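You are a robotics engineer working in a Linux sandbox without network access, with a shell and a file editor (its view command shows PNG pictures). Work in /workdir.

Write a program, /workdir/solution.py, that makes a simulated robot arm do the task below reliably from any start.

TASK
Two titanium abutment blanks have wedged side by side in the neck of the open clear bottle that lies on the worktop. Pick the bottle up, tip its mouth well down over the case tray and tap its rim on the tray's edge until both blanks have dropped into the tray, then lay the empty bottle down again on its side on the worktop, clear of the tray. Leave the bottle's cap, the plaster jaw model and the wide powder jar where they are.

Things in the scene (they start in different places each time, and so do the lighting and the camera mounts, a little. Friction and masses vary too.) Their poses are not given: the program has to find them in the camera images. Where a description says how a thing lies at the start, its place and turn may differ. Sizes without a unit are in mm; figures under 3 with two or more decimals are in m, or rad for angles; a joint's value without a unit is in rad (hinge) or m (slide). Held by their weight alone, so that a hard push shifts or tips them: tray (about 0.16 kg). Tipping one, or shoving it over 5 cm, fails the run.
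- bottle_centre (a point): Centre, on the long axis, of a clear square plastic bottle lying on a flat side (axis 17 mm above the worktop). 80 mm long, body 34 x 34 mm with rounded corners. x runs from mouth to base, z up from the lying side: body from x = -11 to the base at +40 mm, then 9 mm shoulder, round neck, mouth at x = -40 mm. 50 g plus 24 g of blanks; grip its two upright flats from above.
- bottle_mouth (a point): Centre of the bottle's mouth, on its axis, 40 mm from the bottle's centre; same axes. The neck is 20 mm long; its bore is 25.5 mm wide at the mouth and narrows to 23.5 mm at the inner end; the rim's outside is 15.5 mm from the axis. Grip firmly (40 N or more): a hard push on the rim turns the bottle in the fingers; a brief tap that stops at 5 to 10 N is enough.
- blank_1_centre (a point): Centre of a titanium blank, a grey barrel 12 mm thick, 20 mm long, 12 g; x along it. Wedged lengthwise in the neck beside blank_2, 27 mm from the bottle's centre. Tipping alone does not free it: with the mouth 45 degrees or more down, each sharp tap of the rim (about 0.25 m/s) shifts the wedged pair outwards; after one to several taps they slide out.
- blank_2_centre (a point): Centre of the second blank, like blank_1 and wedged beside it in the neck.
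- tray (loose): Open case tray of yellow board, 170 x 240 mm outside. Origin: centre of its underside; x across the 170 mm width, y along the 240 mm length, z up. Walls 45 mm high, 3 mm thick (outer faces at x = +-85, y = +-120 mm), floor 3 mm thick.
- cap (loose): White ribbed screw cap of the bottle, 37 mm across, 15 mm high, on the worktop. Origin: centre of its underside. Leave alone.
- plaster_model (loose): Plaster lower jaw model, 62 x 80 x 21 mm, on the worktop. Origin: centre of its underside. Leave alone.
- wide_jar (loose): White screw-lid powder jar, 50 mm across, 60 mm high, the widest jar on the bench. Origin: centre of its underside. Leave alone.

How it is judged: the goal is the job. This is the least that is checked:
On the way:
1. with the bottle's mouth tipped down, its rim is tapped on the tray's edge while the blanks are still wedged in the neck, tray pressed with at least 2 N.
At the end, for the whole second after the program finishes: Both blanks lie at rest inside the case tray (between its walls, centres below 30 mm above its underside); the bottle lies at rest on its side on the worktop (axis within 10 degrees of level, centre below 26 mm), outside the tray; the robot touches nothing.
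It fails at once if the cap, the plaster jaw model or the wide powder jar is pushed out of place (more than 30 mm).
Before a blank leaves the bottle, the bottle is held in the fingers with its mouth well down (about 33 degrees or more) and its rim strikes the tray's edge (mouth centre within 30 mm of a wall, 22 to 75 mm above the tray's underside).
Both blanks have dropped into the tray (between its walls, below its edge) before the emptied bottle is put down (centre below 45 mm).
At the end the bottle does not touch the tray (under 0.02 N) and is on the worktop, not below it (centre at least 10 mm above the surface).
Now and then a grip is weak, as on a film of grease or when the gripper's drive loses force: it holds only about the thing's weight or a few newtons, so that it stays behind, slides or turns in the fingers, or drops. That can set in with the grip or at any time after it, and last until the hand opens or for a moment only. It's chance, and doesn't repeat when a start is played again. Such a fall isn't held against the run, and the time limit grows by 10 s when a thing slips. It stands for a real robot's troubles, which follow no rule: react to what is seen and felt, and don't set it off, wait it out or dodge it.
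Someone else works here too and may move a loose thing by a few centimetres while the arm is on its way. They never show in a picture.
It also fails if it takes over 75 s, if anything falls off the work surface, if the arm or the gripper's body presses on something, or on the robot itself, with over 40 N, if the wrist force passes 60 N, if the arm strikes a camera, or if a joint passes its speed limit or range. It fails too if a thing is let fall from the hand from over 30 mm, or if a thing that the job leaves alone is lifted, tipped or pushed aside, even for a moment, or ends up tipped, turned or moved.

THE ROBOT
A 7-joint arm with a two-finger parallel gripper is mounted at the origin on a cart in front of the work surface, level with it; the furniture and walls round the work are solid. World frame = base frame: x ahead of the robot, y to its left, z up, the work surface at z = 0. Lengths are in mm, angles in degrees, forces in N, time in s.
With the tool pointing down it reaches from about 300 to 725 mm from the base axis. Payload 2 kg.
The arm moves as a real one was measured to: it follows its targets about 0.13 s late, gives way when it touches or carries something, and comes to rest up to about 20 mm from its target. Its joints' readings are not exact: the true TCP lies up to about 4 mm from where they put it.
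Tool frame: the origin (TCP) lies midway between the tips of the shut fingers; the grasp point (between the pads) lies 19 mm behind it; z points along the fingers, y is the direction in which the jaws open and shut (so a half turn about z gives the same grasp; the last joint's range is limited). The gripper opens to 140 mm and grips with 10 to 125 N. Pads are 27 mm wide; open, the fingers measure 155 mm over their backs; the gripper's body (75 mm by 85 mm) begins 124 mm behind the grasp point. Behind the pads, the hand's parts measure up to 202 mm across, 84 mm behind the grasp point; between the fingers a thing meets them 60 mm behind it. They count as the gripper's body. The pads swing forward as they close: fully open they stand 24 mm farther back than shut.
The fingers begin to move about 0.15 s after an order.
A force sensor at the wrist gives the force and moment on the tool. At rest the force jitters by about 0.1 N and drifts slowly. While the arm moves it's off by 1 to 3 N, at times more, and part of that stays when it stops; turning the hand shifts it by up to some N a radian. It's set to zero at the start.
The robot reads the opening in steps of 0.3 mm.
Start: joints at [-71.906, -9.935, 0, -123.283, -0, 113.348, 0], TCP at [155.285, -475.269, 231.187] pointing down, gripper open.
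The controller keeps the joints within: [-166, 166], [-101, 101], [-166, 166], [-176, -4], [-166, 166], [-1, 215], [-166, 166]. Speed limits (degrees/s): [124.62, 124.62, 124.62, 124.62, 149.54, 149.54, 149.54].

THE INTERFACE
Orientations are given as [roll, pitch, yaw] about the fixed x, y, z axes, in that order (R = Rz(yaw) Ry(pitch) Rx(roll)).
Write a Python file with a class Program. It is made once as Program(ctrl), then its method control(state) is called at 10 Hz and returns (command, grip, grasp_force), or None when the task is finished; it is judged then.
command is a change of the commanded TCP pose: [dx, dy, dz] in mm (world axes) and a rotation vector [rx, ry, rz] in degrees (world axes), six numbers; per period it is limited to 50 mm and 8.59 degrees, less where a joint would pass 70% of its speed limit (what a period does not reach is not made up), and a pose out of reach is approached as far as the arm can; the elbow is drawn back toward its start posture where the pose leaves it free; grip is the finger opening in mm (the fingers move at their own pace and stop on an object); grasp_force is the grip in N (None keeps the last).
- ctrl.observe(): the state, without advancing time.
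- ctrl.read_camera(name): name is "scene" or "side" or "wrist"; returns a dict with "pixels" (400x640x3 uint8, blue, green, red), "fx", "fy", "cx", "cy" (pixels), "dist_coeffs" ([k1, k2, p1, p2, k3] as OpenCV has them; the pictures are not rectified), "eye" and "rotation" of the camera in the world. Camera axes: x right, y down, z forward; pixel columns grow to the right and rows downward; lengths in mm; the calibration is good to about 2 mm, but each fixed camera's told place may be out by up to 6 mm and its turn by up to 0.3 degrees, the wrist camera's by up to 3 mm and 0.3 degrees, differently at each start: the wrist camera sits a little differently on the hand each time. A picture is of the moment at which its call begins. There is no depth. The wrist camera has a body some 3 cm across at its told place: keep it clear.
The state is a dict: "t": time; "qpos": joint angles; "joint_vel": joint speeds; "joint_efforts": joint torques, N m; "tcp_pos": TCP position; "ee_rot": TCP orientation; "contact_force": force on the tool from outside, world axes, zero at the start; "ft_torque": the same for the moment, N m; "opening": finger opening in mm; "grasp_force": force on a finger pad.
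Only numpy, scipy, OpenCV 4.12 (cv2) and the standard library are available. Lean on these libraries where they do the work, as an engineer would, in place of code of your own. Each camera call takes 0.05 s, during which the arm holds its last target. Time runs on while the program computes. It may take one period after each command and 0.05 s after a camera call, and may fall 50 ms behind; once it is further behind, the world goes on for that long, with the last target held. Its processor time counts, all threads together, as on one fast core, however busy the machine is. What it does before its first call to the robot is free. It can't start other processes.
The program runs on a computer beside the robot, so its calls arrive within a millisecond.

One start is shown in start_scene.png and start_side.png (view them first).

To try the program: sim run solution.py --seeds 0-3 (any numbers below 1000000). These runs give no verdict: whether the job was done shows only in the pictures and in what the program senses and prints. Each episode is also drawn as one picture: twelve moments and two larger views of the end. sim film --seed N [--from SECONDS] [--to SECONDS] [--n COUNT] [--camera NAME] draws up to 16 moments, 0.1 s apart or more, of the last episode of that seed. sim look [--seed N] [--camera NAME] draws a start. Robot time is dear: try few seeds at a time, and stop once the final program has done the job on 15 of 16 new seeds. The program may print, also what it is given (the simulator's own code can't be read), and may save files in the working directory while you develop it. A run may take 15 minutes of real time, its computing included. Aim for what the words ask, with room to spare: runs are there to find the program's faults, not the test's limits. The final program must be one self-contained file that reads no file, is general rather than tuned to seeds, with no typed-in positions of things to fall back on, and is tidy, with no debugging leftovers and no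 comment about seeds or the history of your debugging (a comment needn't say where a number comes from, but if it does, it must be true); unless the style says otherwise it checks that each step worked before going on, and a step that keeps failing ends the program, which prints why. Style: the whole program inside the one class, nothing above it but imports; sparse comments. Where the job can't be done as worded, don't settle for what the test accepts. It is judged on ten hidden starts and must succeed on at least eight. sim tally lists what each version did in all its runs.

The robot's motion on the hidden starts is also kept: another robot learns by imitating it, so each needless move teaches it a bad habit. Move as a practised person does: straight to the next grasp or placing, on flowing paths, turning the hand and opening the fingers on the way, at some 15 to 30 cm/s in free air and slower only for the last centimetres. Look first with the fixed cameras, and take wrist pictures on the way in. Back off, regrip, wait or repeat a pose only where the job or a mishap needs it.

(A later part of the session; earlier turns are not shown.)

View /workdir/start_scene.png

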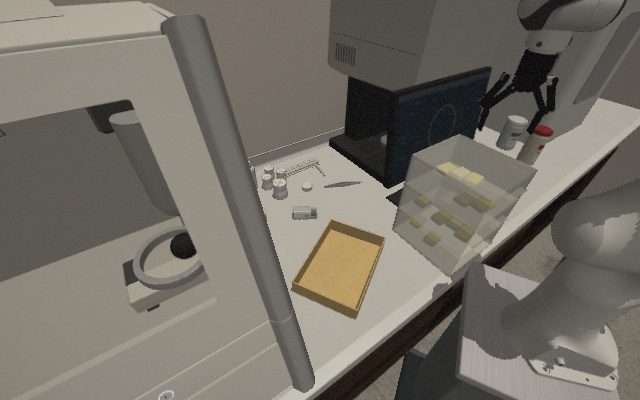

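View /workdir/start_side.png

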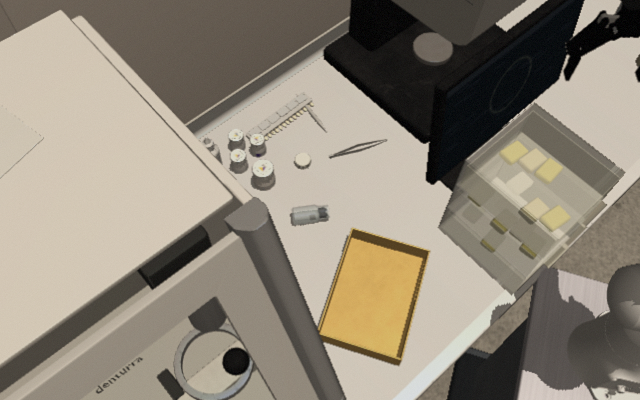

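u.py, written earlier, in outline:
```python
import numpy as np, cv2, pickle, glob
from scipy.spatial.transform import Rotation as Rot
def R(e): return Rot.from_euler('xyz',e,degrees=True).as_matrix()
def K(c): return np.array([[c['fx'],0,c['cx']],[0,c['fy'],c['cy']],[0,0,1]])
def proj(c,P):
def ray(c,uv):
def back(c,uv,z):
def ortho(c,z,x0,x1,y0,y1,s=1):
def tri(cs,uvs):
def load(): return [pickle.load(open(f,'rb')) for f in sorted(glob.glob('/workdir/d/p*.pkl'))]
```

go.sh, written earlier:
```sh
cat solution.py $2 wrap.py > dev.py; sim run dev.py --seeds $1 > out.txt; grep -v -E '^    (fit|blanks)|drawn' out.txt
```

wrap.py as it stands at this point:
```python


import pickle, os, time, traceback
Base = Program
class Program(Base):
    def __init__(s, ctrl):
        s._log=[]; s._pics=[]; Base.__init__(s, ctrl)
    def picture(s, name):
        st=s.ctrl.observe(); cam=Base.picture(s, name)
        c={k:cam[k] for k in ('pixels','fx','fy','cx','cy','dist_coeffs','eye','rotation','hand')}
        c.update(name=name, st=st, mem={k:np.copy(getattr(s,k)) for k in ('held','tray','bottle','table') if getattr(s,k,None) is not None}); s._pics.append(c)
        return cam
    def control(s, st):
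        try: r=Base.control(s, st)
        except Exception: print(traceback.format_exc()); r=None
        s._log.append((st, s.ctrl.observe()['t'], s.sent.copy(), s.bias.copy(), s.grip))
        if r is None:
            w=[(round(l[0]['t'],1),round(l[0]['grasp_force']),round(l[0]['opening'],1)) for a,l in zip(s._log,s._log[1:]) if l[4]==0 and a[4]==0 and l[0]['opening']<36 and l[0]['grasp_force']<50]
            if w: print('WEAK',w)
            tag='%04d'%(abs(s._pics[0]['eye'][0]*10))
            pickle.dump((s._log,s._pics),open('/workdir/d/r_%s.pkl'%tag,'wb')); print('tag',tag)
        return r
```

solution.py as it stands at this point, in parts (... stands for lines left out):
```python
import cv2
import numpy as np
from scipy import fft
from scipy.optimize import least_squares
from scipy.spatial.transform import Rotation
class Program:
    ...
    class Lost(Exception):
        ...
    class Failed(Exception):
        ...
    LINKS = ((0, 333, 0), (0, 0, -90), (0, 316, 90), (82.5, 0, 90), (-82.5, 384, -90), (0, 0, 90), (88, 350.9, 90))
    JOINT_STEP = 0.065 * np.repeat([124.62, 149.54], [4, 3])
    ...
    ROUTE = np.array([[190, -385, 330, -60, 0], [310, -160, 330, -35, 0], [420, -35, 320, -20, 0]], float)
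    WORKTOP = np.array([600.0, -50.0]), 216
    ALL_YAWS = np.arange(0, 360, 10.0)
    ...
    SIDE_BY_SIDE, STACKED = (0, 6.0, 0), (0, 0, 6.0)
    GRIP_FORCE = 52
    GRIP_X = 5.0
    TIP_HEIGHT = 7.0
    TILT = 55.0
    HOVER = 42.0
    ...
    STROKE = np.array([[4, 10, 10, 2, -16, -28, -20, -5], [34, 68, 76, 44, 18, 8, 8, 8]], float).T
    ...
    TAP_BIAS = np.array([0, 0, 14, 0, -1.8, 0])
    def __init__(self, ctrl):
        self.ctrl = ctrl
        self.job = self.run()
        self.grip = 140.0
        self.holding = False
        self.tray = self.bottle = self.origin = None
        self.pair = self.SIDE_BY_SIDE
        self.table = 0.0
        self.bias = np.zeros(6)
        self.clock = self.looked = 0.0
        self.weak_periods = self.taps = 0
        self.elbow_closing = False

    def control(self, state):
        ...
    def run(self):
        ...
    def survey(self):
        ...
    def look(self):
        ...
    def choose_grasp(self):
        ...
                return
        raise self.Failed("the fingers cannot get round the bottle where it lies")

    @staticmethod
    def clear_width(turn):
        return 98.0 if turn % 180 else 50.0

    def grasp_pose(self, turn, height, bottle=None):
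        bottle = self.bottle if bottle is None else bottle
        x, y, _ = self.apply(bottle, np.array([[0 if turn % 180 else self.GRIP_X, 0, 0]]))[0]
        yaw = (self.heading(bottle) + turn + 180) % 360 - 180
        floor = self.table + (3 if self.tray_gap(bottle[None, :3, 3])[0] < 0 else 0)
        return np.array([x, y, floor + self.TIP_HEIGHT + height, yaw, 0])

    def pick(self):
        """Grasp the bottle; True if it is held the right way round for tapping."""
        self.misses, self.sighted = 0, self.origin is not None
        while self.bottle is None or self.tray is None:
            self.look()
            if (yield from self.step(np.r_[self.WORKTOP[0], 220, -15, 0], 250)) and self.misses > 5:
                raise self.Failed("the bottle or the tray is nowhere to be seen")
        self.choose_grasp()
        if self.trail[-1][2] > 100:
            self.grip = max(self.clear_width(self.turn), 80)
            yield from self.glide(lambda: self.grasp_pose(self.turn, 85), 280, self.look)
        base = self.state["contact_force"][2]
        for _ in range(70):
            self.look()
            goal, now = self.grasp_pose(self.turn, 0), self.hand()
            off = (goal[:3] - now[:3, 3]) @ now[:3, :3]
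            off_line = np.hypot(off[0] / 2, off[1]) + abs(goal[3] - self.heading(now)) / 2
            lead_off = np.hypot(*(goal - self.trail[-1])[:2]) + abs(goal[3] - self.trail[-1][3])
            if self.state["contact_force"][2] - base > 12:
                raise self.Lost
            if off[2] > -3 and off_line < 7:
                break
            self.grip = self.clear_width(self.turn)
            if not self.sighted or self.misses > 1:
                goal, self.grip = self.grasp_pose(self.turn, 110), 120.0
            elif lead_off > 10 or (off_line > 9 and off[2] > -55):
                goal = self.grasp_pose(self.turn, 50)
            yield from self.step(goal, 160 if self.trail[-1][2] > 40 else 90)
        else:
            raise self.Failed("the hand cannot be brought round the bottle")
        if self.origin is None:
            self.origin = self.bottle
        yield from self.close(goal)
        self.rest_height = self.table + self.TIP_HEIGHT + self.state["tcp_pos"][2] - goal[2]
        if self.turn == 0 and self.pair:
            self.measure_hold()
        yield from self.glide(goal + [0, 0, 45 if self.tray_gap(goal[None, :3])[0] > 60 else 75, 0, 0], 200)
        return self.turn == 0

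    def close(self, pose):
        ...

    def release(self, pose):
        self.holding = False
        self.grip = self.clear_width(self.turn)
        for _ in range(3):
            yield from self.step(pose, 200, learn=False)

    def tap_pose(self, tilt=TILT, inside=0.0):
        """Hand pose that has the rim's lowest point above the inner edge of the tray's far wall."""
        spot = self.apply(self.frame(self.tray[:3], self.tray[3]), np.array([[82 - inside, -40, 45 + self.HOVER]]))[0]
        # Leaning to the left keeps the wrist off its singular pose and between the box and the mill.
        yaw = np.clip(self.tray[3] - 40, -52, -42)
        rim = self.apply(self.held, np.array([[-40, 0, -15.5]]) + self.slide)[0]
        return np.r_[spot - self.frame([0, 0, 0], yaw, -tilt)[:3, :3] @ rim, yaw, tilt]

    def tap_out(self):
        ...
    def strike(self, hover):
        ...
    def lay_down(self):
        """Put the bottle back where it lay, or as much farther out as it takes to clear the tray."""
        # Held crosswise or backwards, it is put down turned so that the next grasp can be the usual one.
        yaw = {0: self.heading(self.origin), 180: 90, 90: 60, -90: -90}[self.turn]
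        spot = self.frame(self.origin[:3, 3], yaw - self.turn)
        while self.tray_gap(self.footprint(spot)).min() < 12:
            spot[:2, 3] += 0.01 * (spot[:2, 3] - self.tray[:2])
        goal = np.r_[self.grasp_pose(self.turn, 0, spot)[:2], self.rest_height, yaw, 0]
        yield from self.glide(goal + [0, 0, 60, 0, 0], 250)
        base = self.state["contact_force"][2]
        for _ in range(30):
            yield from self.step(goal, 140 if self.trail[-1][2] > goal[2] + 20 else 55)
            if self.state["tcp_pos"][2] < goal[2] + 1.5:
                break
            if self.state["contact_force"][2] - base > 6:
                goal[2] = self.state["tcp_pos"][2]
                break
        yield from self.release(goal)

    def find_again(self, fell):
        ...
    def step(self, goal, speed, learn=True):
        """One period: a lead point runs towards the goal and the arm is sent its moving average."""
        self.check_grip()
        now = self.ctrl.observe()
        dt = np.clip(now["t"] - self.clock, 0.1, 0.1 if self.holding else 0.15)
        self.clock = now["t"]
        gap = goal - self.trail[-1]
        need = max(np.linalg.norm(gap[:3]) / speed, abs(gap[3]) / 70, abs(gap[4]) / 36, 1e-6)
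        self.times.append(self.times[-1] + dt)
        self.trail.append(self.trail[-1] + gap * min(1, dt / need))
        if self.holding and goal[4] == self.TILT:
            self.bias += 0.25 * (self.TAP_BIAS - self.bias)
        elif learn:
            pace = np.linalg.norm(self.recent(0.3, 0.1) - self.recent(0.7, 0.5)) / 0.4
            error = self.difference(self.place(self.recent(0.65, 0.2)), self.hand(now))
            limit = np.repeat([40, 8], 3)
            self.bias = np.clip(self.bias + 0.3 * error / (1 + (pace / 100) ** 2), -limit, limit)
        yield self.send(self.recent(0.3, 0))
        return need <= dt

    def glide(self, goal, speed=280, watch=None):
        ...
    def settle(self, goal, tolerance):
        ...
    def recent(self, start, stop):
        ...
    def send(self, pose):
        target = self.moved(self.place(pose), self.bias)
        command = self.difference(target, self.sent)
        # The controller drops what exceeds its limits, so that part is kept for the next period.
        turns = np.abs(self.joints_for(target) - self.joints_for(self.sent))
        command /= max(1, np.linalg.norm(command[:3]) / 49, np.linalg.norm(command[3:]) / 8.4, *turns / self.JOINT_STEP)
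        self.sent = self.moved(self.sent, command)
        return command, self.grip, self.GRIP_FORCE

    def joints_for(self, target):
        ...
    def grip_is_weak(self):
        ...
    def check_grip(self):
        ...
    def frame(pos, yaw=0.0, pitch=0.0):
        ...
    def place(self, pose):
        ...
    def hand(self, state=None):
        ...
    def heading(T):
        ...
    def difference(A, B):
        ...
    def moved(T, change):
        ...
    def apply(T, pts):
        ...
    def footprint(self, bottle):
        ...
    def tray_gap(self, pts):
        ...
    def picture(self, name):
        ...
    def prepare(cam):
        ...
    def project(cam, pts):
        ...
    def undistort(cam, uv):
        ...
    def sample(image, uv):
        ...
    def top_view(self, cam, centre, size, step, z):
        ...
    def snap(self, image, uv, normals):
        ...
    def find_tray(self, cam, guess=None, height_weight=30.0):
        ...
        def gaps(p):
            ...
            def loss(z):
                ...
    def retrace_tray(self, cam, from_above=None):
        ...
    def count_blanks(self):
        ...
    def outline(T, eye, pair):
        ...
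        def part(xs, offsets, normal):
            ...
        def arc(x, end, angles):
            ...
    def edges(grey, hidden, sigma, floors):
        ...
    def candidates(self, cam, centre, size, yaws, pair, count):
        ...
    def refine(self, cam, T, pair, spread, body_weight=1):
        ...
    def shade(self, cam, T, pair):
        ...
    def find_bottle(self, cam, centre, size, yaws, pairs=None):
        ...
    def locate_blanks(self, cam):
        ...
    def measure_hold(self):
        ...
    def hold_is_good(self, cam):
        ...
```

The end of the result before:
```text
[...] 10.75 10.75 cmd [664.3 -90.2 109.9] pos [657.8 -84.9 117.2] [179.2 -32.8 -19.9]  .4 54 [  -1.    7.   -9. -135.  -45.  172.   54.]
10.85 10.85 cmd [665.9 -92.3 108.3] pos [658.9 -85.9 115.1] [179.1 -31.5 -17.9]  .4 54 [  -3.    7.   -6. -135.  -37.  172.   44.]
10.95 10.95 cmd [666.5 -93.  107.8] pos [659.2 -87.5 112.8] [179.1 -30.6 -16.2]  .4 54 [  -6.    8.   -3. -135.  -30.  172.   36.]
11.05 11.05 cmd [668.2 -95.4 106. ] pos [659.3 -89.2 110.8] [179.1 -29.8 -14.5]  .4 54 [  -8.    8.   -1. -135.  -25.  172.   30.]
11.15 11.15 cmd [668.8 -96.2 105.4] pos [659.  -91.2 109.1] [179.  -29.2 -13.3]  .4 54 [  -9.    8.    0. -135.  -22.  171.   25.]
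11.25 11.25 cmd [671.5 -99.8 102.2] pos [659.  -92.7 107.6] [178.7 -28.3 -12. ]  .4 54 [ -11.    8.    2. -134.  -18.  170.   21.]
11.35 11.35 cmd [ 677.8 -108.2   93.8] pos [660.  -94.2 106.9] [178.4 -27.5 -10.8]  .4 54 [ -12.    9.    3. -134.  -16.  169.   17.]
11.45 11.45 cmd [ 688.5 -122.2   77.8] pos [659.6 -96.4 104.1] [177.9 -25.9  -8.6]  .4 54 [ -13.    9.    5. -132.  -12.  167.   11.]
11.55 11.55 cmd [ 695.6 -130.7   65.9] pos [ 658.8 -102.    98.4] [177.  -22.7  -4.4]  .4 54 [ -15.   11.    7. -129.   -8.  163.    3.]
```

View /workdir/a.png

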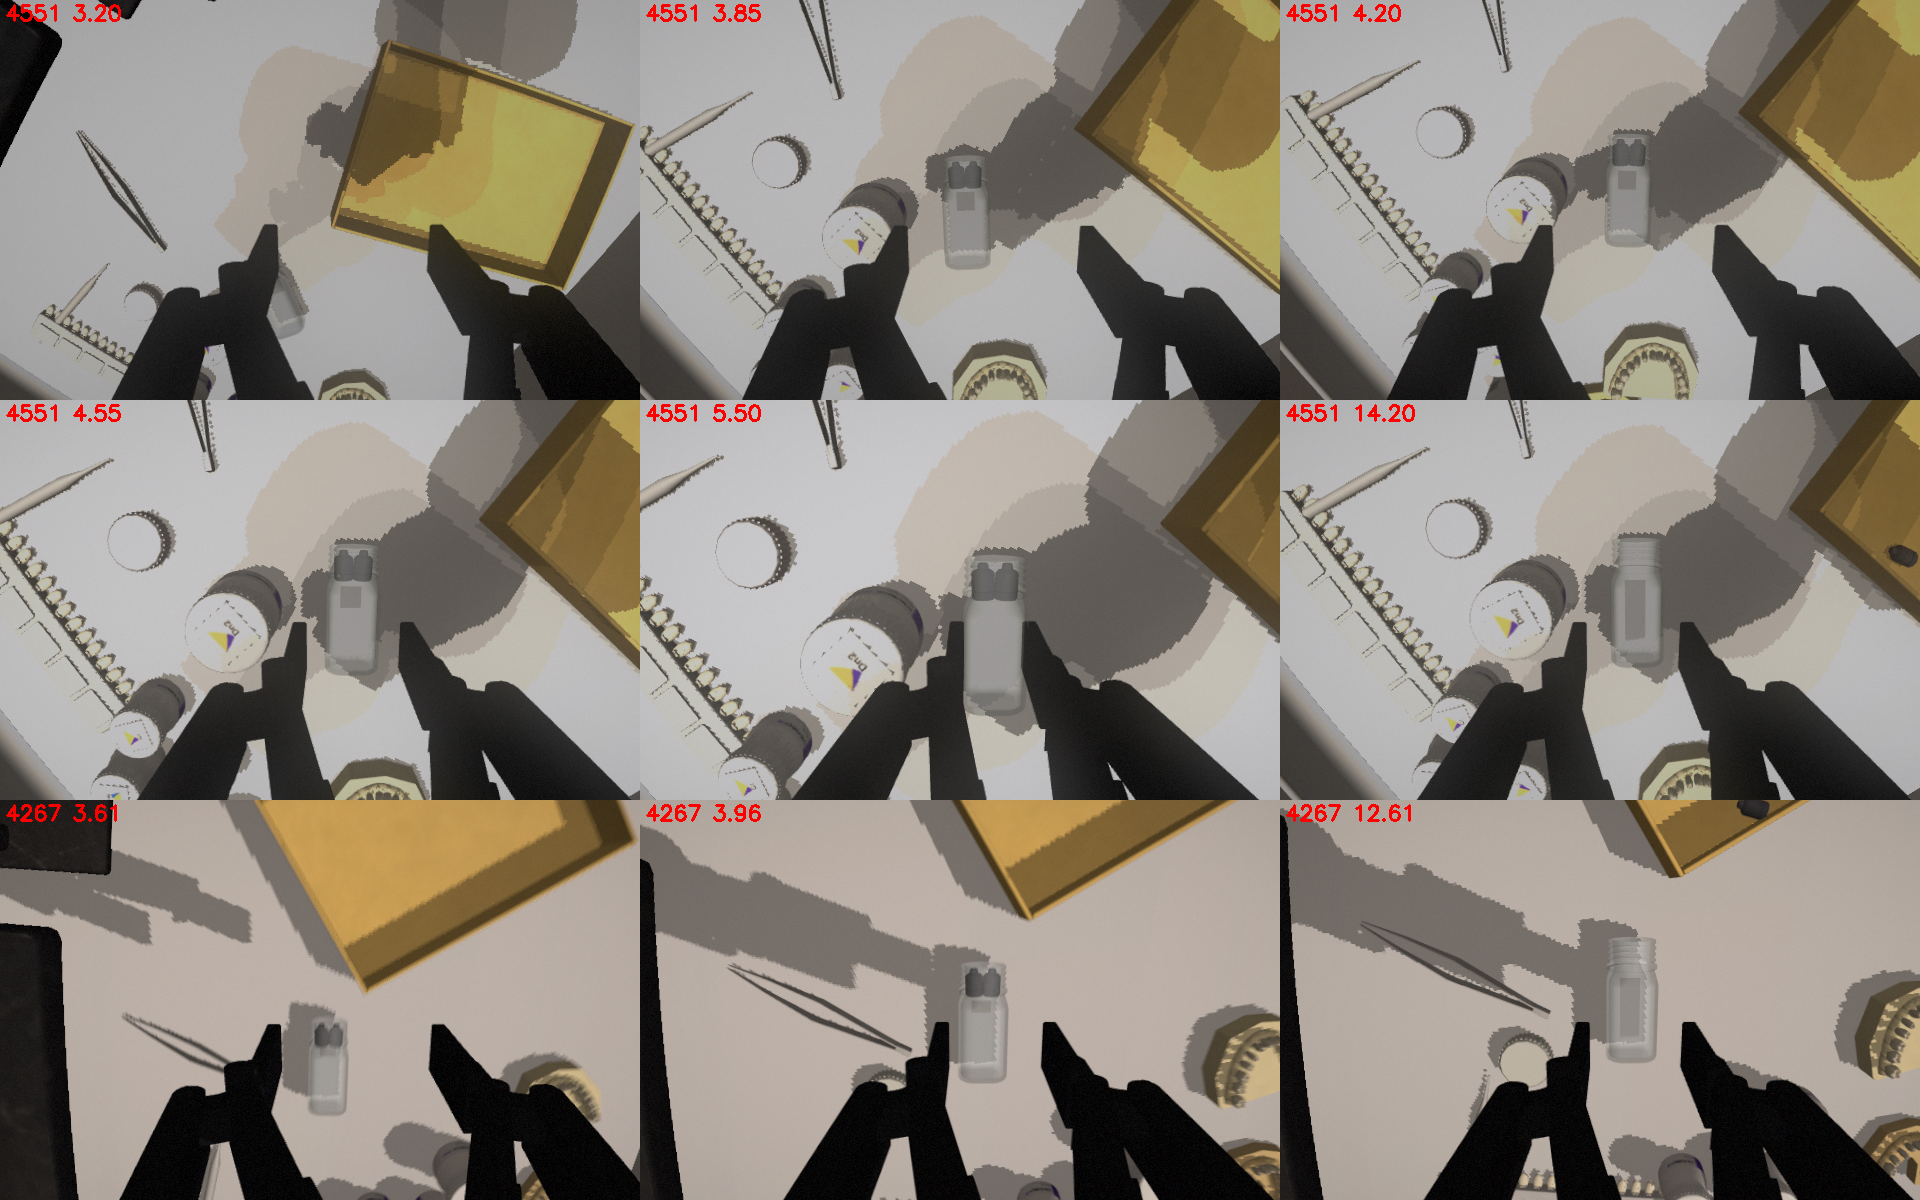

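```bash
cd /workdir && cat > lay.py <<'E'
from u import *; from solution import Program as P; import sys
ims=[]
X0,X1,Y0,Y1=420,900,-330,170
for f in sorted(glob.glob('d/r_*.pkl')):
    log,pics=pickle.load(open(f,'rb'))
    tclose=[l[0]['t'] for l in log if l[4]==0][0]
    W=[c for c in pics if c['name']=='wrist' and c['st']['t']<tclose]
    st=[]
    for c in W:
        im=ortho(c,15,X0,X1,Y0,Y1,1.3).astype('f4'); bad=cv2.dilate(np.uint8(im.max(2)<42),np.ones((5,5)))>0; im[bad]=np.nan; st.append(im)
    im=np.zeros_like(st[0])
    for s in st[::-1]: im=np.where(np.isnan(s),im,s)
    im=np.uint8(im); T=P.frame(W[-1]['mem']['tray'][:3],W[-1]['mem']['tray'][3]); B=W[-1]['mem']['bottle']
    px=lambda p:np.int32(np.c_[(Y1-p[:,1]),(X1-p[:,0])]/1.3)
    side=np.clip(((B[:3,3]-T[:3,3])@T[:3,:3])[1],-90,0)
    yaw=np.clip(W[-1]['mem']['tray'][3]-40,-52,-42)
    S=P.frame(P.apply(T,np.array([[158,side,0]]))[0],yaw)
    cv2.polylines(im,[px(P.apply(S,np.array([[-45,-17,0],[35,-17,0],[35,17,0],[-45,17,0]])))],1,(0,0,255))
    cv2.polylines(im,[px(P.apply(S,np.array([[-14,-50,0],[14,-50,0],[14,50,0],[-14,50,0]])))],1,(255,0,0))
    cv2.putText(im,f[4:8],(5,20),0,.6,(0,0,255),2); ims.append(im)
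while len(ims)%5: ims.append(ims[0]*0)
cv2.imwrite('a.png',np.vstack([np.hstack(ims[i:i+5]) for i in range(0,len(ims),5)]))
E
python3 lay.py
```

View /workdir/a.png

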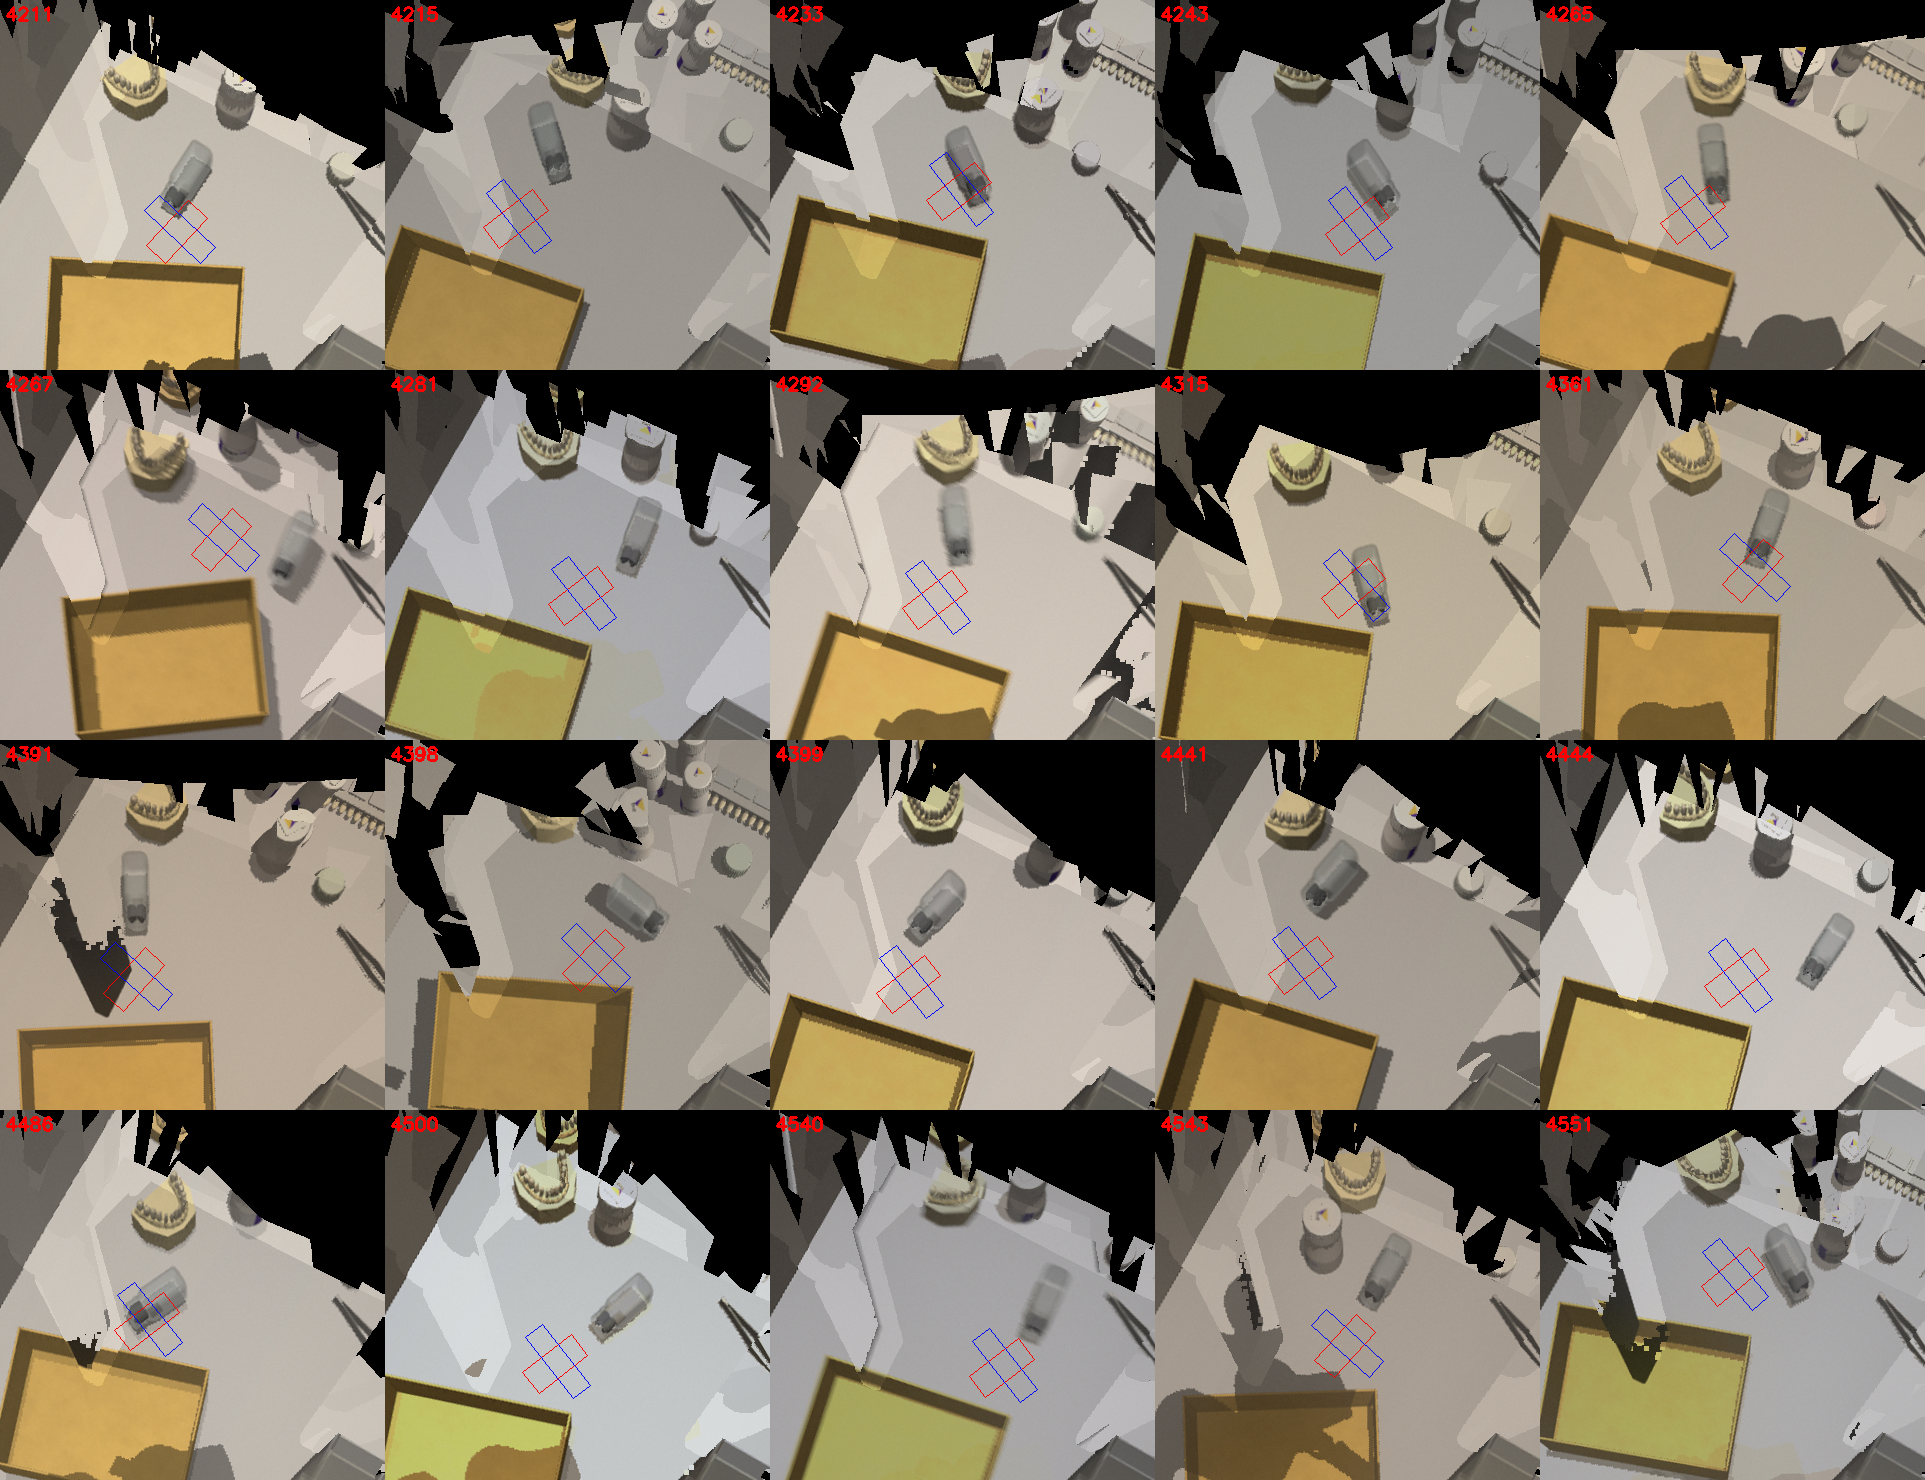

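```bash
cd /workdir && cat ik.py | head -60; python3 - <<'E'
from u import *; from solution import Program as P
np.set_printoptions(precision=1,suppress=True,linewidth=200)
V=P(None)
for f in sorted(glob.glob('d/r_*.pkl')):
    log,pics=pickle.load(open(f,'rb'))
    c=[c for c in pics if c['name']=='wrist'][0]; e=P.apply(np.linalg.inv(c['hand']),c['eye'][None])[0]
    L=[l for l in log if l[0]['ee_rot'][1]<-50]
    if not L: continue
    l=min(L,key=lambda l:l[0]['tcp_pos'][2]); H=V.hand(l[0])
    print(f[4:8],'cam in hand',e,'tcp',l[0]['tcp_pos'],'cam',P.apply(H,e[None])[0],l[0]['qpos'],'maxbias',np.abs([l[3] for l in log]).max(0))
E
```

```text
from u import *
np.set_printoptions(precision=0,suppress=True,linewidth=220)
q0=np.array([-71.906, -9.935, 0, -123.283, -0, 113.348, 0])
def kin(q):
    Ts=fk(q); T=Ts[-1].copy(); T[:3,3]+=T[:3,2]*350.87
    J=np.array([np.r_[np.cross(t[:3,2],T[:3,3]-t[:3,3]),t[:3,2]] for t in Ts]).T
    return T,J,Ts
def solve(q,p):
    Rm=R([0,-p[4],p[3]])*[1,-1,-1]
    for i in range(6):
        T,J,_=kin(q); e=np.r_[p[:3]-T[:3,3],Rot.from_matrix(Rm@T[:3,:3].T).as_rotvec()]
        Ji=np.linalg.pinv(J); dq=np.degrees(Ji@e)
        if i==0: dq+=(np.eye(7)-Ji@J)@(q0-q)*0.03
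        q=q+dq
    return q
def path(W,q=np.array([-6,40,7,-87,-6,127,2.])):
    W=np.array(W,float)
    for i in range(5): q=solve(q,W[0])
    mx=0;n=0
    for a,b in zip(W,W[1:]):
        k=int(np.ceil(max(np.linalg.norm((b-a)[:3])/25,np.linalg.norm((b-a)[3:])/5.5)))
        for u in np.linspace(0,1,k+1)[1:]:
            q2=solve(q,a+(b-a)*u); mx=np.maximum(mx,abs(q2-q)*10); q=q2;n+=1
    q1=q
    for i in range(50): q=solve(q,W[-1])
    T,J,Ts=kin(q1)
    print(W[-1],n,'vmax',mx,'q',q1,'->',q,'elbow',Ts[3][:3,3],'wrist',Ts[5][:3,3],'j7',Ts[6][:3,3], 'dq/40mm',np.degrees(np.linalg.pinv(J)@[0,0,-40,0,0,0]))
if __name__=='__main__':
  for x,y in ((535,-40),(600,-30)):
    for yaw in (-35,-45,-55,-65):
      for y0 in (20,-45):
        path([[690,-80,70,y0,0],[x,y,105,yaw,55]])
    print()
4211 cam in hand [-79.3 -14.7 222.8] tcp [541.  -58.3  85.4] cam [363.7  88.3 142.4] [   4.4    1.1    9.2 -152.1 -102.9  134.3  148.7] maxbias [ 6.9  6.6 13.9  1.1  2.1  1.2]
4215 cam in hand [-79.3 -14.7 222.8] tcp [562.6 -24.2 124.8] cam [414.4 141.6 206.8] [  24.2    0.6   -6.4 -142.   -76.   132.1  129.9] maxbias [10.1  6.  13.8  1.4  1.8  1.5]
4233 cam in hand [-79.3 -14.7 222.8] tcp [595.  -48.6  84.1] cam [442.5 123.7 140.7] [  22.8   12.2   -6.3 -137.3  -87.9  130.2  142.9] maxbias [10.2  7.3 13.9  1.4  1.8  1.1]
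4265 cam in hand [-79.3 -14.7 222.8] tcp [596.2  -8.4  85.7] cam [442.9 162.7 143.6] [  13.6   13.5    8.1 -135.   -84.9  125.3  141.9] maxbias [10.1  8.1 14.   1.3  1.8  0.9]
4267 cam in hand [-79.3 -14.7 222.8] tcp [ 619.1 -104.2   85.2] cam [439.2  39.3 141.7] [   3.8    9.9    0.3 -140.  -110.4  140.   146.1] maxbias [19.2  5.1 13.9  2.8  1.9  1.5]
4281 cam in hand [-79.3 -14.7 222.8] tcp [563.7 -37.   79.5] cam [410.3 133.8 138. ] [  13.6    9.2    5.6 -142.1  -88.4  127.7  145.4] maxbias [10.7  6.7 14.6  1.4  1.8  0.9]
4292 cam in hand [-79.3 -14.7 222.8] tcp [527.4 -82.   78.5] cam [375.9  89.8 139.4] [  -2.2    3.5   16.2 -149.8  -93.7  130.2  147.3] maxbias [ 9.6  5.  13.9  1.1  1.8  0.8]
4315 cam in hand [-79.3 -14.7 222.8] tcp [564.2 -44.2  83.8] cam [403.2 119.9 141.1] [   4.4    7.4   13.1 -144.2  -92.9  128.8  145.7] maxbias [10.1  6.9 13.9  1.1  1.8  0.9]
4361 cam in hand [-79.3 -14.7 222.8] tcp [584.2 -76.2  86.1] cam [405.4  68.6 142.8] [   0.9    5.9    8.2 -145.7 -106.6  136.4  146.9] maxbias [10.9  6.2 13.9  1.2  1.8  1. ]
4398 cam in hand [-79.3 -14.7 222.8] tcp [550.8 -64.4  74.8] cam [379.4  87.1 137. ] [  -1.1    4.4   13.6 -149.  -101.4  134.2  147.3] maxbias [10.4  6.1 13.9  1.2  1.8  1. ]
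4399 cam in hand [-79.3 -14.7 222.8] tcp [514.7 -35.1  84.2] cam [360.9 135.6 142.1] [  -0.5    3.    22.7 -150.1  -87.4  126.1  147.7] maxbias [ 9.6  5.  13.9  1.1  1.8  0.9]
4441 cam in hand [-79.3 -14.7 222.8] tcp [549.2 -67.1  77.8] cam [397.3 103.7 140.1] [  13.2    6.4    1.9 -145.6  -91.1  130.7  145.2] maxbias [ 9.9  6.7 40.   1.2  1.8  1.3]
4444 cam in hand [-79.3 -14.7 222.8] tcp [543.7 -41.   84.7] cam [389.9 129.8 142.3] [   1.8    6.2   18.  -145.8  -89.1  126.4  146.2] maxbias [10.   6.2 13.9  1.5  1.8  0.6]
4486 cam in hand [-79.3 -14.7 222.8] tcp [555.1 -65.7  85.1] cam [401.6 105.2 143.1] [   0.8    6.5   14.8 -145.2  -92.2  128.7  145.7] maxbias [10.   5.7 13.9  1.2  1.8  0.6]
4540 cam in hand [-79.3 -14.7 222.8] tcp [522.6 -86.   84.5] cam [368.9  85.1 141.5] [  -7.5    1.9   21.3 -151.5  -95.   130.   148.3] maxbias [ 9.7  5.9 13.9  1.5  1.8  0.7]
4543 cam in hand [-79.3 -14.7 222.8] tcp [530.9 -51.9  86. ] cam [350.4  91.  142. ] [  -9.7   -0.5   24.5 -154.2 -103.6  134.3  149.5] maxbias [ 9.8  5.1 13.9  1.2  1.8  0.6]
4551 cam in hand [-79.3 -14.7 222.8] tcp [629.6 -45.   86.4] cam [471.  122.  142.6] [  20.4   15.3   -5.3 -132.5  -89.4  131.9  140.6] maxbias [40.  40.  40.   2.4  8.   8. ]
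```

```bash
cd /workdir && python3 - <<'E'
s=open('solution.py').read()
def R(a,b):
    global s
    assert s.count(a)==1,a
    s=s.replace(a,b)
a=s.index('        """Put the bottle back where'); b=s.index('        yield from self.glide(goal + [0, 0, 60, 0, 0], 250)')
s=s[:a]+'''        """Put the bottle on the free worktop between the tray and the place it came from."""
        tray = self.frame(self.tray[:3], self.tray[3])
        side = np.clip(((self.origin - tray[:3, 3]) @ tray[:3, :3])[1], -95, -30)
        x, y, _ = self.apply(tray, np.array([[156, side, 0]]))[0]
        # Held crosswise or backwards, it is put down turned so that the next grasp can be the usual one.
        yaw = {0: self.tap_yaw(), 180: 90, 90: 60, -90: -90}[self.turn]
        goal = np.array([x, y, self.rest_height, yaw, 0])
'''+s[b:]
R("self.origin = self.bottle\n","self.origin = self.bottle[:3, 3]\n")
R("""    def grasp_pose(self, turn, height, bottle=None):
        bottle = self.bottle if bottle is None else bottle
        x, y, _ = self.apply(bottle, np.array([[0 if turn % 180 else self.GRIP_X, 0, 0]]))[0]
        yaw = (self.heading(bottle) + turn + 180) % 360 - 180
        floor = self.table + (3 if self.tray_gap(bottle[None, :3, 3])[0] < 0 else 0)
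""","""    def grasp_pose(self, turn, height):
        x, y, _ = self.apply(self.bottle, np.array([[0 if turn % 180 else self.GRIP_X, 0, 0]]))[0]
        yaw = (self.heading(self.bottle) + turn + 180) % 360 - 180
        floor = self.table + (3 if self.tray_gap(self.bottle[None, :3, 3])[0] < 0 else 0)
""")
R("""        # Leaning to the left keeps the wrist off its singular pose and between the box and the mill.
        yaw = np.clip(self.tray[3] - 40, -52, -42)
""","""        yaw = self.tap_yaw()
""")
R("""    def tap_pose(self""","""    def tap_yaw(self):
        \"\"\"Leaning to the left keeps the wrist off its singular pose and between the box and the mill.\"\"\"
        return np.clip(self.tray[3] - 40, -52, -42)

    def tap_pose(self""")
R("""        self.clock = now["t"]
""","""        self.clock = now["t"]
        if self.held_back > 1.3:
            dt /= self.held_back
            self.throttled = now["t"]
""")
R("        elif learn:\n","        elif learn and now[\"t\"] > self.throttled + 0.35:\n")
R("limit = np.repeat([40, 8], 3)","limit = np.repeat([25, 5], 3)")
R("""        command /= max(1, np.linalg.norm(command[:3]) / 49, np.linalg.norm(command[3:]) / 8.4, *turns / self.JOINT_STEP)
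""","""        sizes = np.linalg.norm(command[:3]) / 49, np.linalg.norm(command[3:]) / 8.4, *turns / self.JOINT_STEP
        self.held_back = max(1, *sizes)
        command /= self.held_back
        if self.held_back > 1.05: print('throttle', round(self.state['t'], 1), round(self.held_back, 2))  # DBG
""")
R("""        self.clock = self.looked = 0.0
""","""        self.clock = self.looked = 0.0
        self.held_back, self.throttled = 1.0, -1.0
""")
open('solution.py','w').write(s)
E
sed -i 's/l\[4\]==0 and a\[4\]==0 and/l[4]==0 and a[4]==0 and a[0]["grasp_force"]>0 and/; s/<50\]/<44]/' wrap.py
cat > each.sh <<'E'
for s in $1; do echo "# run $s" > tagx.py; cat $2 /dev/null >> tagx.py; sh go.sh $s tagx.py | grep -v -E 'moved|^1 run|printed' | cut -c1-200; sim tally | tail -2 | head -1; done
E
sh each.sh "16 22 23"
```

```text
seed 16: ran (15.5 s)
    held [-5.9  0.2  7.1] [ 0.057415    0.22748404 -1.95252691]
    throttle 7.0 1.11
    throttle 7.1 1.13
    TAP 9.65 True -0.9/14.0/2 2.3/-1.7/9 6.3/1.1/0 4.0/11.2/0 -1.5/26.3/3 -4.0/39.7/2 [542.4  29.1  -0.6  -9.9]
    Done: both blanks are in the tray and the empty bottle lies beside it.
    tag 4551
version 15, dev.py: 1 runs, on seeds 16; peak wrist force 10 N, highest fall 26 mm, largest shift of a thing to be left alone 0 mm
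seed 22: ran (14.85 s, 0.05 s of it while the program computed)
  peaks (forces smoothed over 0.04 s; joint_speed as a share of its limit): {'wrist_N': 11.09, 'joint_speed': 0.64}
    held [-4.2  0.5  7.6] [ 0.07438117  0.0200789  -2.68229333]
    TAP 9.0 True 0.8/18.3/-0 0.9/-1.7/7 4.5/-0.3/-1 -0.8/7.3/-1 -5.9/22.9/1 -6.2/38.4/-0 [456.7  48.   -2.1  -0.9]
    Done: both blanks are in the tray and the empty bottle lies beside it.
    tag 4278
version 16, dev.py: 1 runs, on seeds 22; peak wrist force 11 N, highest fall 28 mm, largest shift of a thing to be left alone 0 mm
seed 23: ran (15.15 s, 0.05 s of it while the program computed)
    held [-8.2 -0.6  8.2] [ 0.66930042  0.29057185 -2.40976967]
    TAP 9.3 True 1.1/16.6/-1 2.8/-1.6/11 5.1/0.2/-2 -0.7/8.9/-1 -6.5/24.7/1 -7.0/39.6/2 [454.3  47.3  -1.4 -16.6]
    Done: both blanks are in the tray and the empty bottle lies beside it.
    tag 4344
version 17, dev.py: 1 runs, on seeds 23; peak wrist force 11 N, highest fall 25 mm, largest shift of a thing to be left alone 0 mm
```

```bash
cd /workdir && python3 - <<'E'
from ik import *
for x,y in ((510,-35),(525,-90),(620,-105),(630,-40),(540,20)):
  for yaw in (-42,-52):
    for tilt in (55,62,68):
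        path([[690,-80,70,0,0],[x,y,130,yaw,14],[x-10*(tilt-55)/13,y,125,yaw,tilt],[x-10*(tilt-55)/13,y,82,yaw,tilt]])
  print()
E
```

```bash
cd /workdir && sim film --seed 23 --from 8.2 --to 9.7 --n 6 --camera scene
```

```text
[510. -35.  82. -42.  55.] 19 vmax [ 75.  56.  89.  84. 105.  50. 129.] q [ -68.  -27.   85. -156.  -91.  159.  151.] -> [ -42.   -5.   60. -156.  -98.  138.  149.] elbow [ 23. 159. 617.] wrist [301.  96. 346.] j7 [296. 157. 283.] dq/40mm [-15.   1.  17.   3.  -8.  -2.  12.]
[505. -35.  82. -42.  62.] 20 vmax [ 71.  56.  94.  84. 105.  51. 131.] q [ -68.  -41.   93. -157.  -89.  162.  161.] -> [ -70.  -22.   94. -157.  -96.  145.  160.] elbow [ -2. 224. 571.] wrist [284. 125. 320.] j7 [274. 172. 247.] dq/40mm [-10.  -3.  12.   3.  -5.   1.  11.]
[500. -35.  82. -42.  68.] 21 vmax [ 72.  56.  96.  84. 103.  52. 130.] q [ -66.  -51.   99. -157.  -83.  163.  166.] -> [ -60.  -72.  102. -164.  -36.  182.  133.] elbow [-28. 265. 522.] wrist [268. 146. 293.] j7 [258. 183. 213.] dq/40mm [-7. -5. 10.  3. -2.  2.  9.]
[510. -35.  82. -52.  55.] 20 vmax [ 29.  61.  52.  76.  90.  66. 103.] q [ -31.    4.   53. -150.  -87.  125.  146.] -> [ -25.    3.   47. -150.  -87.  126.  146.] elbow [ 93.  21. 645.] wrist [320. 128. 343.] j7 [333. 191. 283.] dq/40mm [ 1. 11. -1.  2. -8. -8.  7.]
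[505. -35.  82. -52.  62.] 21 vmax [ 30.  71.  55.  76.  92.  99. 106.] q [ -29.   12.   56. -151.  -92.  111.  154.] -> [ -19.    9.   46. -151.  -91.  114.  154.] elbow [128.   7. 633.] wrist [306. 156. 316.] j7 [314. 209. 247.] dq/40mm [ 3. 12. -4.  2. -7. -8.  5.]
[500. -35.  82. -52.  68.] 22 vmax [ 30.  92.  56.  76.  92. 131. 107.] q [ -25.   20.   56. -150.  -96.   98.  159.] -> [ -13.   15.   44. -150.  -94.  103.  159.] elbow [166.  -2. 614.] wrist [294. 178. 290.] j7 [300. 221. 213.] dq/40mm [ 5. 11. -6.  2. -6. -7.  5.]

[525. -90.  82. -42.  55.] 19 vmax [ 72.  69.  78.  77. 149.  66. 166.] q [ -50.   -4.   57. -155. -109.  142.  150.] -> [ -35.   -3.   42. -155. -109.  140.  150.] elbow [ 68.  26. 651.] wrist [315.  41. 346.] j7 [311. 102. 283.] dq/40mm [ -1.  13.   2.   1.  -7. -12.   4.]
[520. -90.  82. -42.  62.] 20 vmax [ 77.  95.  85.  77. 154.  97. 172.] q [ -52.    2.   65. -158. -113.  127.  157.] -> [ -35.    2.   48. -158. -113.  127.  158.] elbow [ 88.   8. 647.] wrist [295.  66. 318.] j7 [289. 117. 247.] dq/40mm [  1.  18.  -2.   1.  -7. -17.   1.]
[515. -90.  82. -42.  68.] 21 vmax [ 79. 128.  88.  77. 154. 129. 175.] q [ -54.   15.   69. -160. -118.  107.  159.] -> [ -35.    9.   52. -160. -116.  113.  162.] elbow [127. -43. 631.] wrist [275.  84. 290.] j7 [273. 128. 213.] dq/40mm [ 10.  17. -12.   1.  -8. -15.   0.]
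[525. -90.  82. -52.  55.] 20 vmax [ 29.  50.  45.  70. 108.  63. 118.] q [ -30.    3.   42. -151.  -95.  131.  146.] -> [ -29.    3.   42. -151.  -95.  131.  146.] elbow [ 93.  11. 646.] wrist [335.  73. 343.] j7 [348. 136. 283.] dq/40mm [ 1.  9. -0.  1. -7. -6.  7.]
[520. -90.  82. -52.  62.] 21 vmax [ 30.  57.  48.  70. 112.  88. 121.] q [ -29.    8.   46. -152.  -99.  118.  154.] -> [ -26.    8.   43. -152.  -99.  119.  154.] elbow [117.   4. 638.] wrist [321. 101. 316.] j7 [329. 154. 247.] dq/40mm [ 2. 10. -2.  2. -6. -7.  5.]
[515. -90.  82. -52.  68.] 22 vmax [ 31.  62.  49.  70. 113. 109. 123.] q [ -26.   15.   48. -152. -103.  106.  159.] -> [ -21.   14.   43. -152. -102.  108.  159.] elbow [148.  -5. 624.] wrist [309. 123. 290.] j7 [315. 166. 213.] dq/40mm [ 3. 11. -3.  2. -5. -7.  4.]

[ 620. -105.   82.  -42.   55.] 19 vmax [  8.  33.  20.  50. 146.  59. 144.] q [ -10.   10.   13. -140. -110.  140.  143.] -> [ -31.   12.   35. -140. -111.  136.  142.] elbow [136.  -5. 630.] wrist [401.  21. 341.] j7 [406.  87. 283.] dq/40mm [ 0.  6.  0.  1. -5. -3.  6.]
[ 615. -105.   82.  -42.   62.] 20 vmax [  9.  36.  21.  53. 153.  73. 149.] q [  -9.   12.   16. -142. -116.  130.  152.] -> [ -30.   15.   37. -143. -117.  125.  150.] elbow [147.   0. 625.] wrist [384.  47. 315.] j7 [384. 102. 247.] dq/40mm [ 1.  7. -0.  1. -4. -4.  5.]
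[ 610. -105.   82.  -42.   68.] 21 vmax [ 10.  39.  22.  55. 155.  84. 151.] q [  -8.   15.   18. -144. -119.  120.  158.] -> [ -27.   18.   37. -145. -121.  115.  155.] elbow [162.   4. 617.] wrist [369.  67. 289.] j7 [368. 113. 213.] dq/40mm [ 1.  7. -0.  2. -3. -4.  4.]
[ 620. -105.   82.  -52.   55.] 20 vmax [ 12.  31.  16.  43. 112.  51. 111.] q [  -3.   14.   11. -135.  -95.  133.  140.] -> [ -22.   15.   30. -135.  -98.  128.  139.] elbow [154.   7. 621.] wrist [422.  56. 338.] j7 [443. 121. 283.] dq/40mm [ 1.  6. -0.  1. -4. -1.  6.]
[ 615. -105.   82.  -52.   62.] 21 vmax [ 13.  33.  17.  45. 117.  64. 116.] q [  -2.   16.   14. -136. -101.  124.  148.] -> [ -19.   18.   32. -137. -103.  119.  147.] elbow [166.  14. 614.] wrist [409.  83. 313.] j7 [424. 139. 247.] dq/40mm [ 1.  6. -0.  2. -4. -2.  5.]
[ 610. -105.   82.  -52.   68.] 22 vmax [ 13.  35.  18.  46. 118.  72. 117.] q [  -1.   20.   15. -137. -104.  115.  154.] -> [ -17.   22.   32. -138. -107.  110.  152.] elbow [181.  20. 604.] wrist [397. 104. 287.] j7 [410. 151. 213.] dq/40mm [ 1.  6. -1.  2. -3. -2.  4.]

[630. -40.  82. -42.  55.] 19 vmax [ 11.  33.  17.  47. 123.  53. 121.] q [  -2.   13.   14. -137. -101.  135.  141.] -> [ -22.   15.   35. -137. -103.  131.  140.] elbow [147.  15. 624.] wrist [408.  85. 339.] j7 [416. 152. 283.] dq/40mm [ 1.  6. -0.  1. -5. -2.  6.]
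[625. -40.  82. -42.  62.] 20 vmax [ 11.  34.  19.  49. 129.  68. 126.] q [  -1.   15.   17. -139. -107.  126.  149.] -> [ -20.   18.   36. -139. -109.  121.  148.] elbow [158.  22. 618.] wrist [391. 110. 313.] j7 [394. 167. 247.] dq/40mm [ 1.  6. -0.  2. -4. -3.  5.]
[620. -40.  82. -42.  68.] 21 vmax [ 12.  37.  20.  50. 130.  78. 128.] q [   1.   18.   19. -140. -110.  116.  155.] -> [ -17.   21.   36. -140. -113.  111.  153.] elbow [173.  29. 608.] wrist [375. 130. 287.] j7 [378. 178. 213.] dq/40mm [ 1.  7. -1.  2. -3. -3.  4.]
[630. -40.  82. -52.  55.] 20 vmax [15. 30. 13. 42. 96. 48. 97.] q [   4.   17.   12. -131.  -88.  128.  138.] -> [ -12.   18.   29. -131.  -91.  123.  138.] elbow [166.  29. 613.] wrist [430. 121. 337.] j7 [453. 186. 283.] dq/40mm [ 1.  5. -1.  1. -4. -0.  5.]
[625. -40.  82. -52.  62.] 21 vmax [ 16.  31.  14.  42. 100.  60. 101.] q [   6.   20.   14. -132.  -93.  119.  146.] -> [  -9.   22.   30. -132.  -96.  114.  146.] elbow [178.  39. 604.] wrist [416. 147. 311.] j7 [434. 204. 247.] dq/40mm [ 1.  6. -1.  2. -3. -1.  5.]
[620. -40.  82. -52.  68.] 22 vmax [ 16.  33.  15.  42. 101.  66. 102.] q [   8.   23.   15. -132.  -97.  111.  151.] -> [  -6.   25.   30. -132. -100.  106.  151.] elbow [192.  48. 593.] wrist [404. 168. 285.] j7 [420. 216. 213.] dq/40mm [ 1.  6. -1.  2. -3. -1.  4.]

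[540.  20.  82. -42.  55.] 19 vmax [ 24.  51.  41.  77. 105.  65. 113.] q [ -20.    5.   44. -148.  -93.  128.  145.] -> [ -21.    5.   46. -148.  -93.  128.  145.] elbow [101.  25. 642.] wrist [323. 147. 342.] j7 [326. 212. 283.] dq/40mm [ 1.  9. -1.  1. -7. -6.  6.]
[535.  20.  82. -42.  62.] 20 vmax [ 25.  55.  44.  77. 109.  89. 117.] q [ -18.   11.   47. -149.  -98.  116.  153.] -> [ -17.   11.   46. -149.  -98.  116.  153.] elbow [128.  23. 633.] wrist [305. 173. 316.] j7 [304. 227. 247.] dq/40mm [ 2. 10. -2.  2. -6. -7.  5.]
[530.  20.  82. -42.  68.] 21 vmax [ 26.  64.  45.  77. 109. 109. 117.] q [ -15.   18.   48. -149. -101.  104.  158.] -> [ -11.   16.   45. -149. -101.  105.  158.] elbow [159.  21. 618.] wrist [289. 193. 289.] j7 [288. 238. 213.] dq/40mm [ 3. 10. -4.  2. -5. -6.  4.]
[540.  20.  82. -52.  55.] 20 vmax [12. 46. 30. 69. 86. 62. 92.] q [  -8.   11.   36. -141.  -82.  119.  144.] -> [ -12.   11.   40. -141.  -83.  119.  144.] elbow [130.  31. 631.] wrist [348. 183. 342.] j7 [363. 246. 283.] dq/40mm [ 1.  7. -1.  1. -6. -3.  6.]
[535.  20.  82. -52.  62.] 21 vmax [18. 46. 32. 69. 89. 77. 95.] q [  -5.   16.   38. -141.  -87.  109.  151.] -> [  -6.   16.   39. -141.  -87.  109.  151.] elbow [153.  37. 619.] wrist [333. 210. 315.] j7 [344. 264. 247.] dq/40mm [ 2.  8. -2.  2. -5. -3.  5.]
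[530.  20.  82. -52.  68.] 22 vmax [25. 54. 32. 69. 89. 84. 96.] q [  -2.   21.   38. -140.  -90.  100.  156.] -> [  -1.   21.   37. -140.  -90.  100.  156.] elbow [177.  45. 603.] wrist [321. 231. 288.] j7 [330. 276. 213.] dq/40mm [ 2.  8. -2.  2. -4. -3.  4.]
```

```text
picture: /workdir/pics/part_6_23.png
```

View /workdir/pics/part_6_23.png

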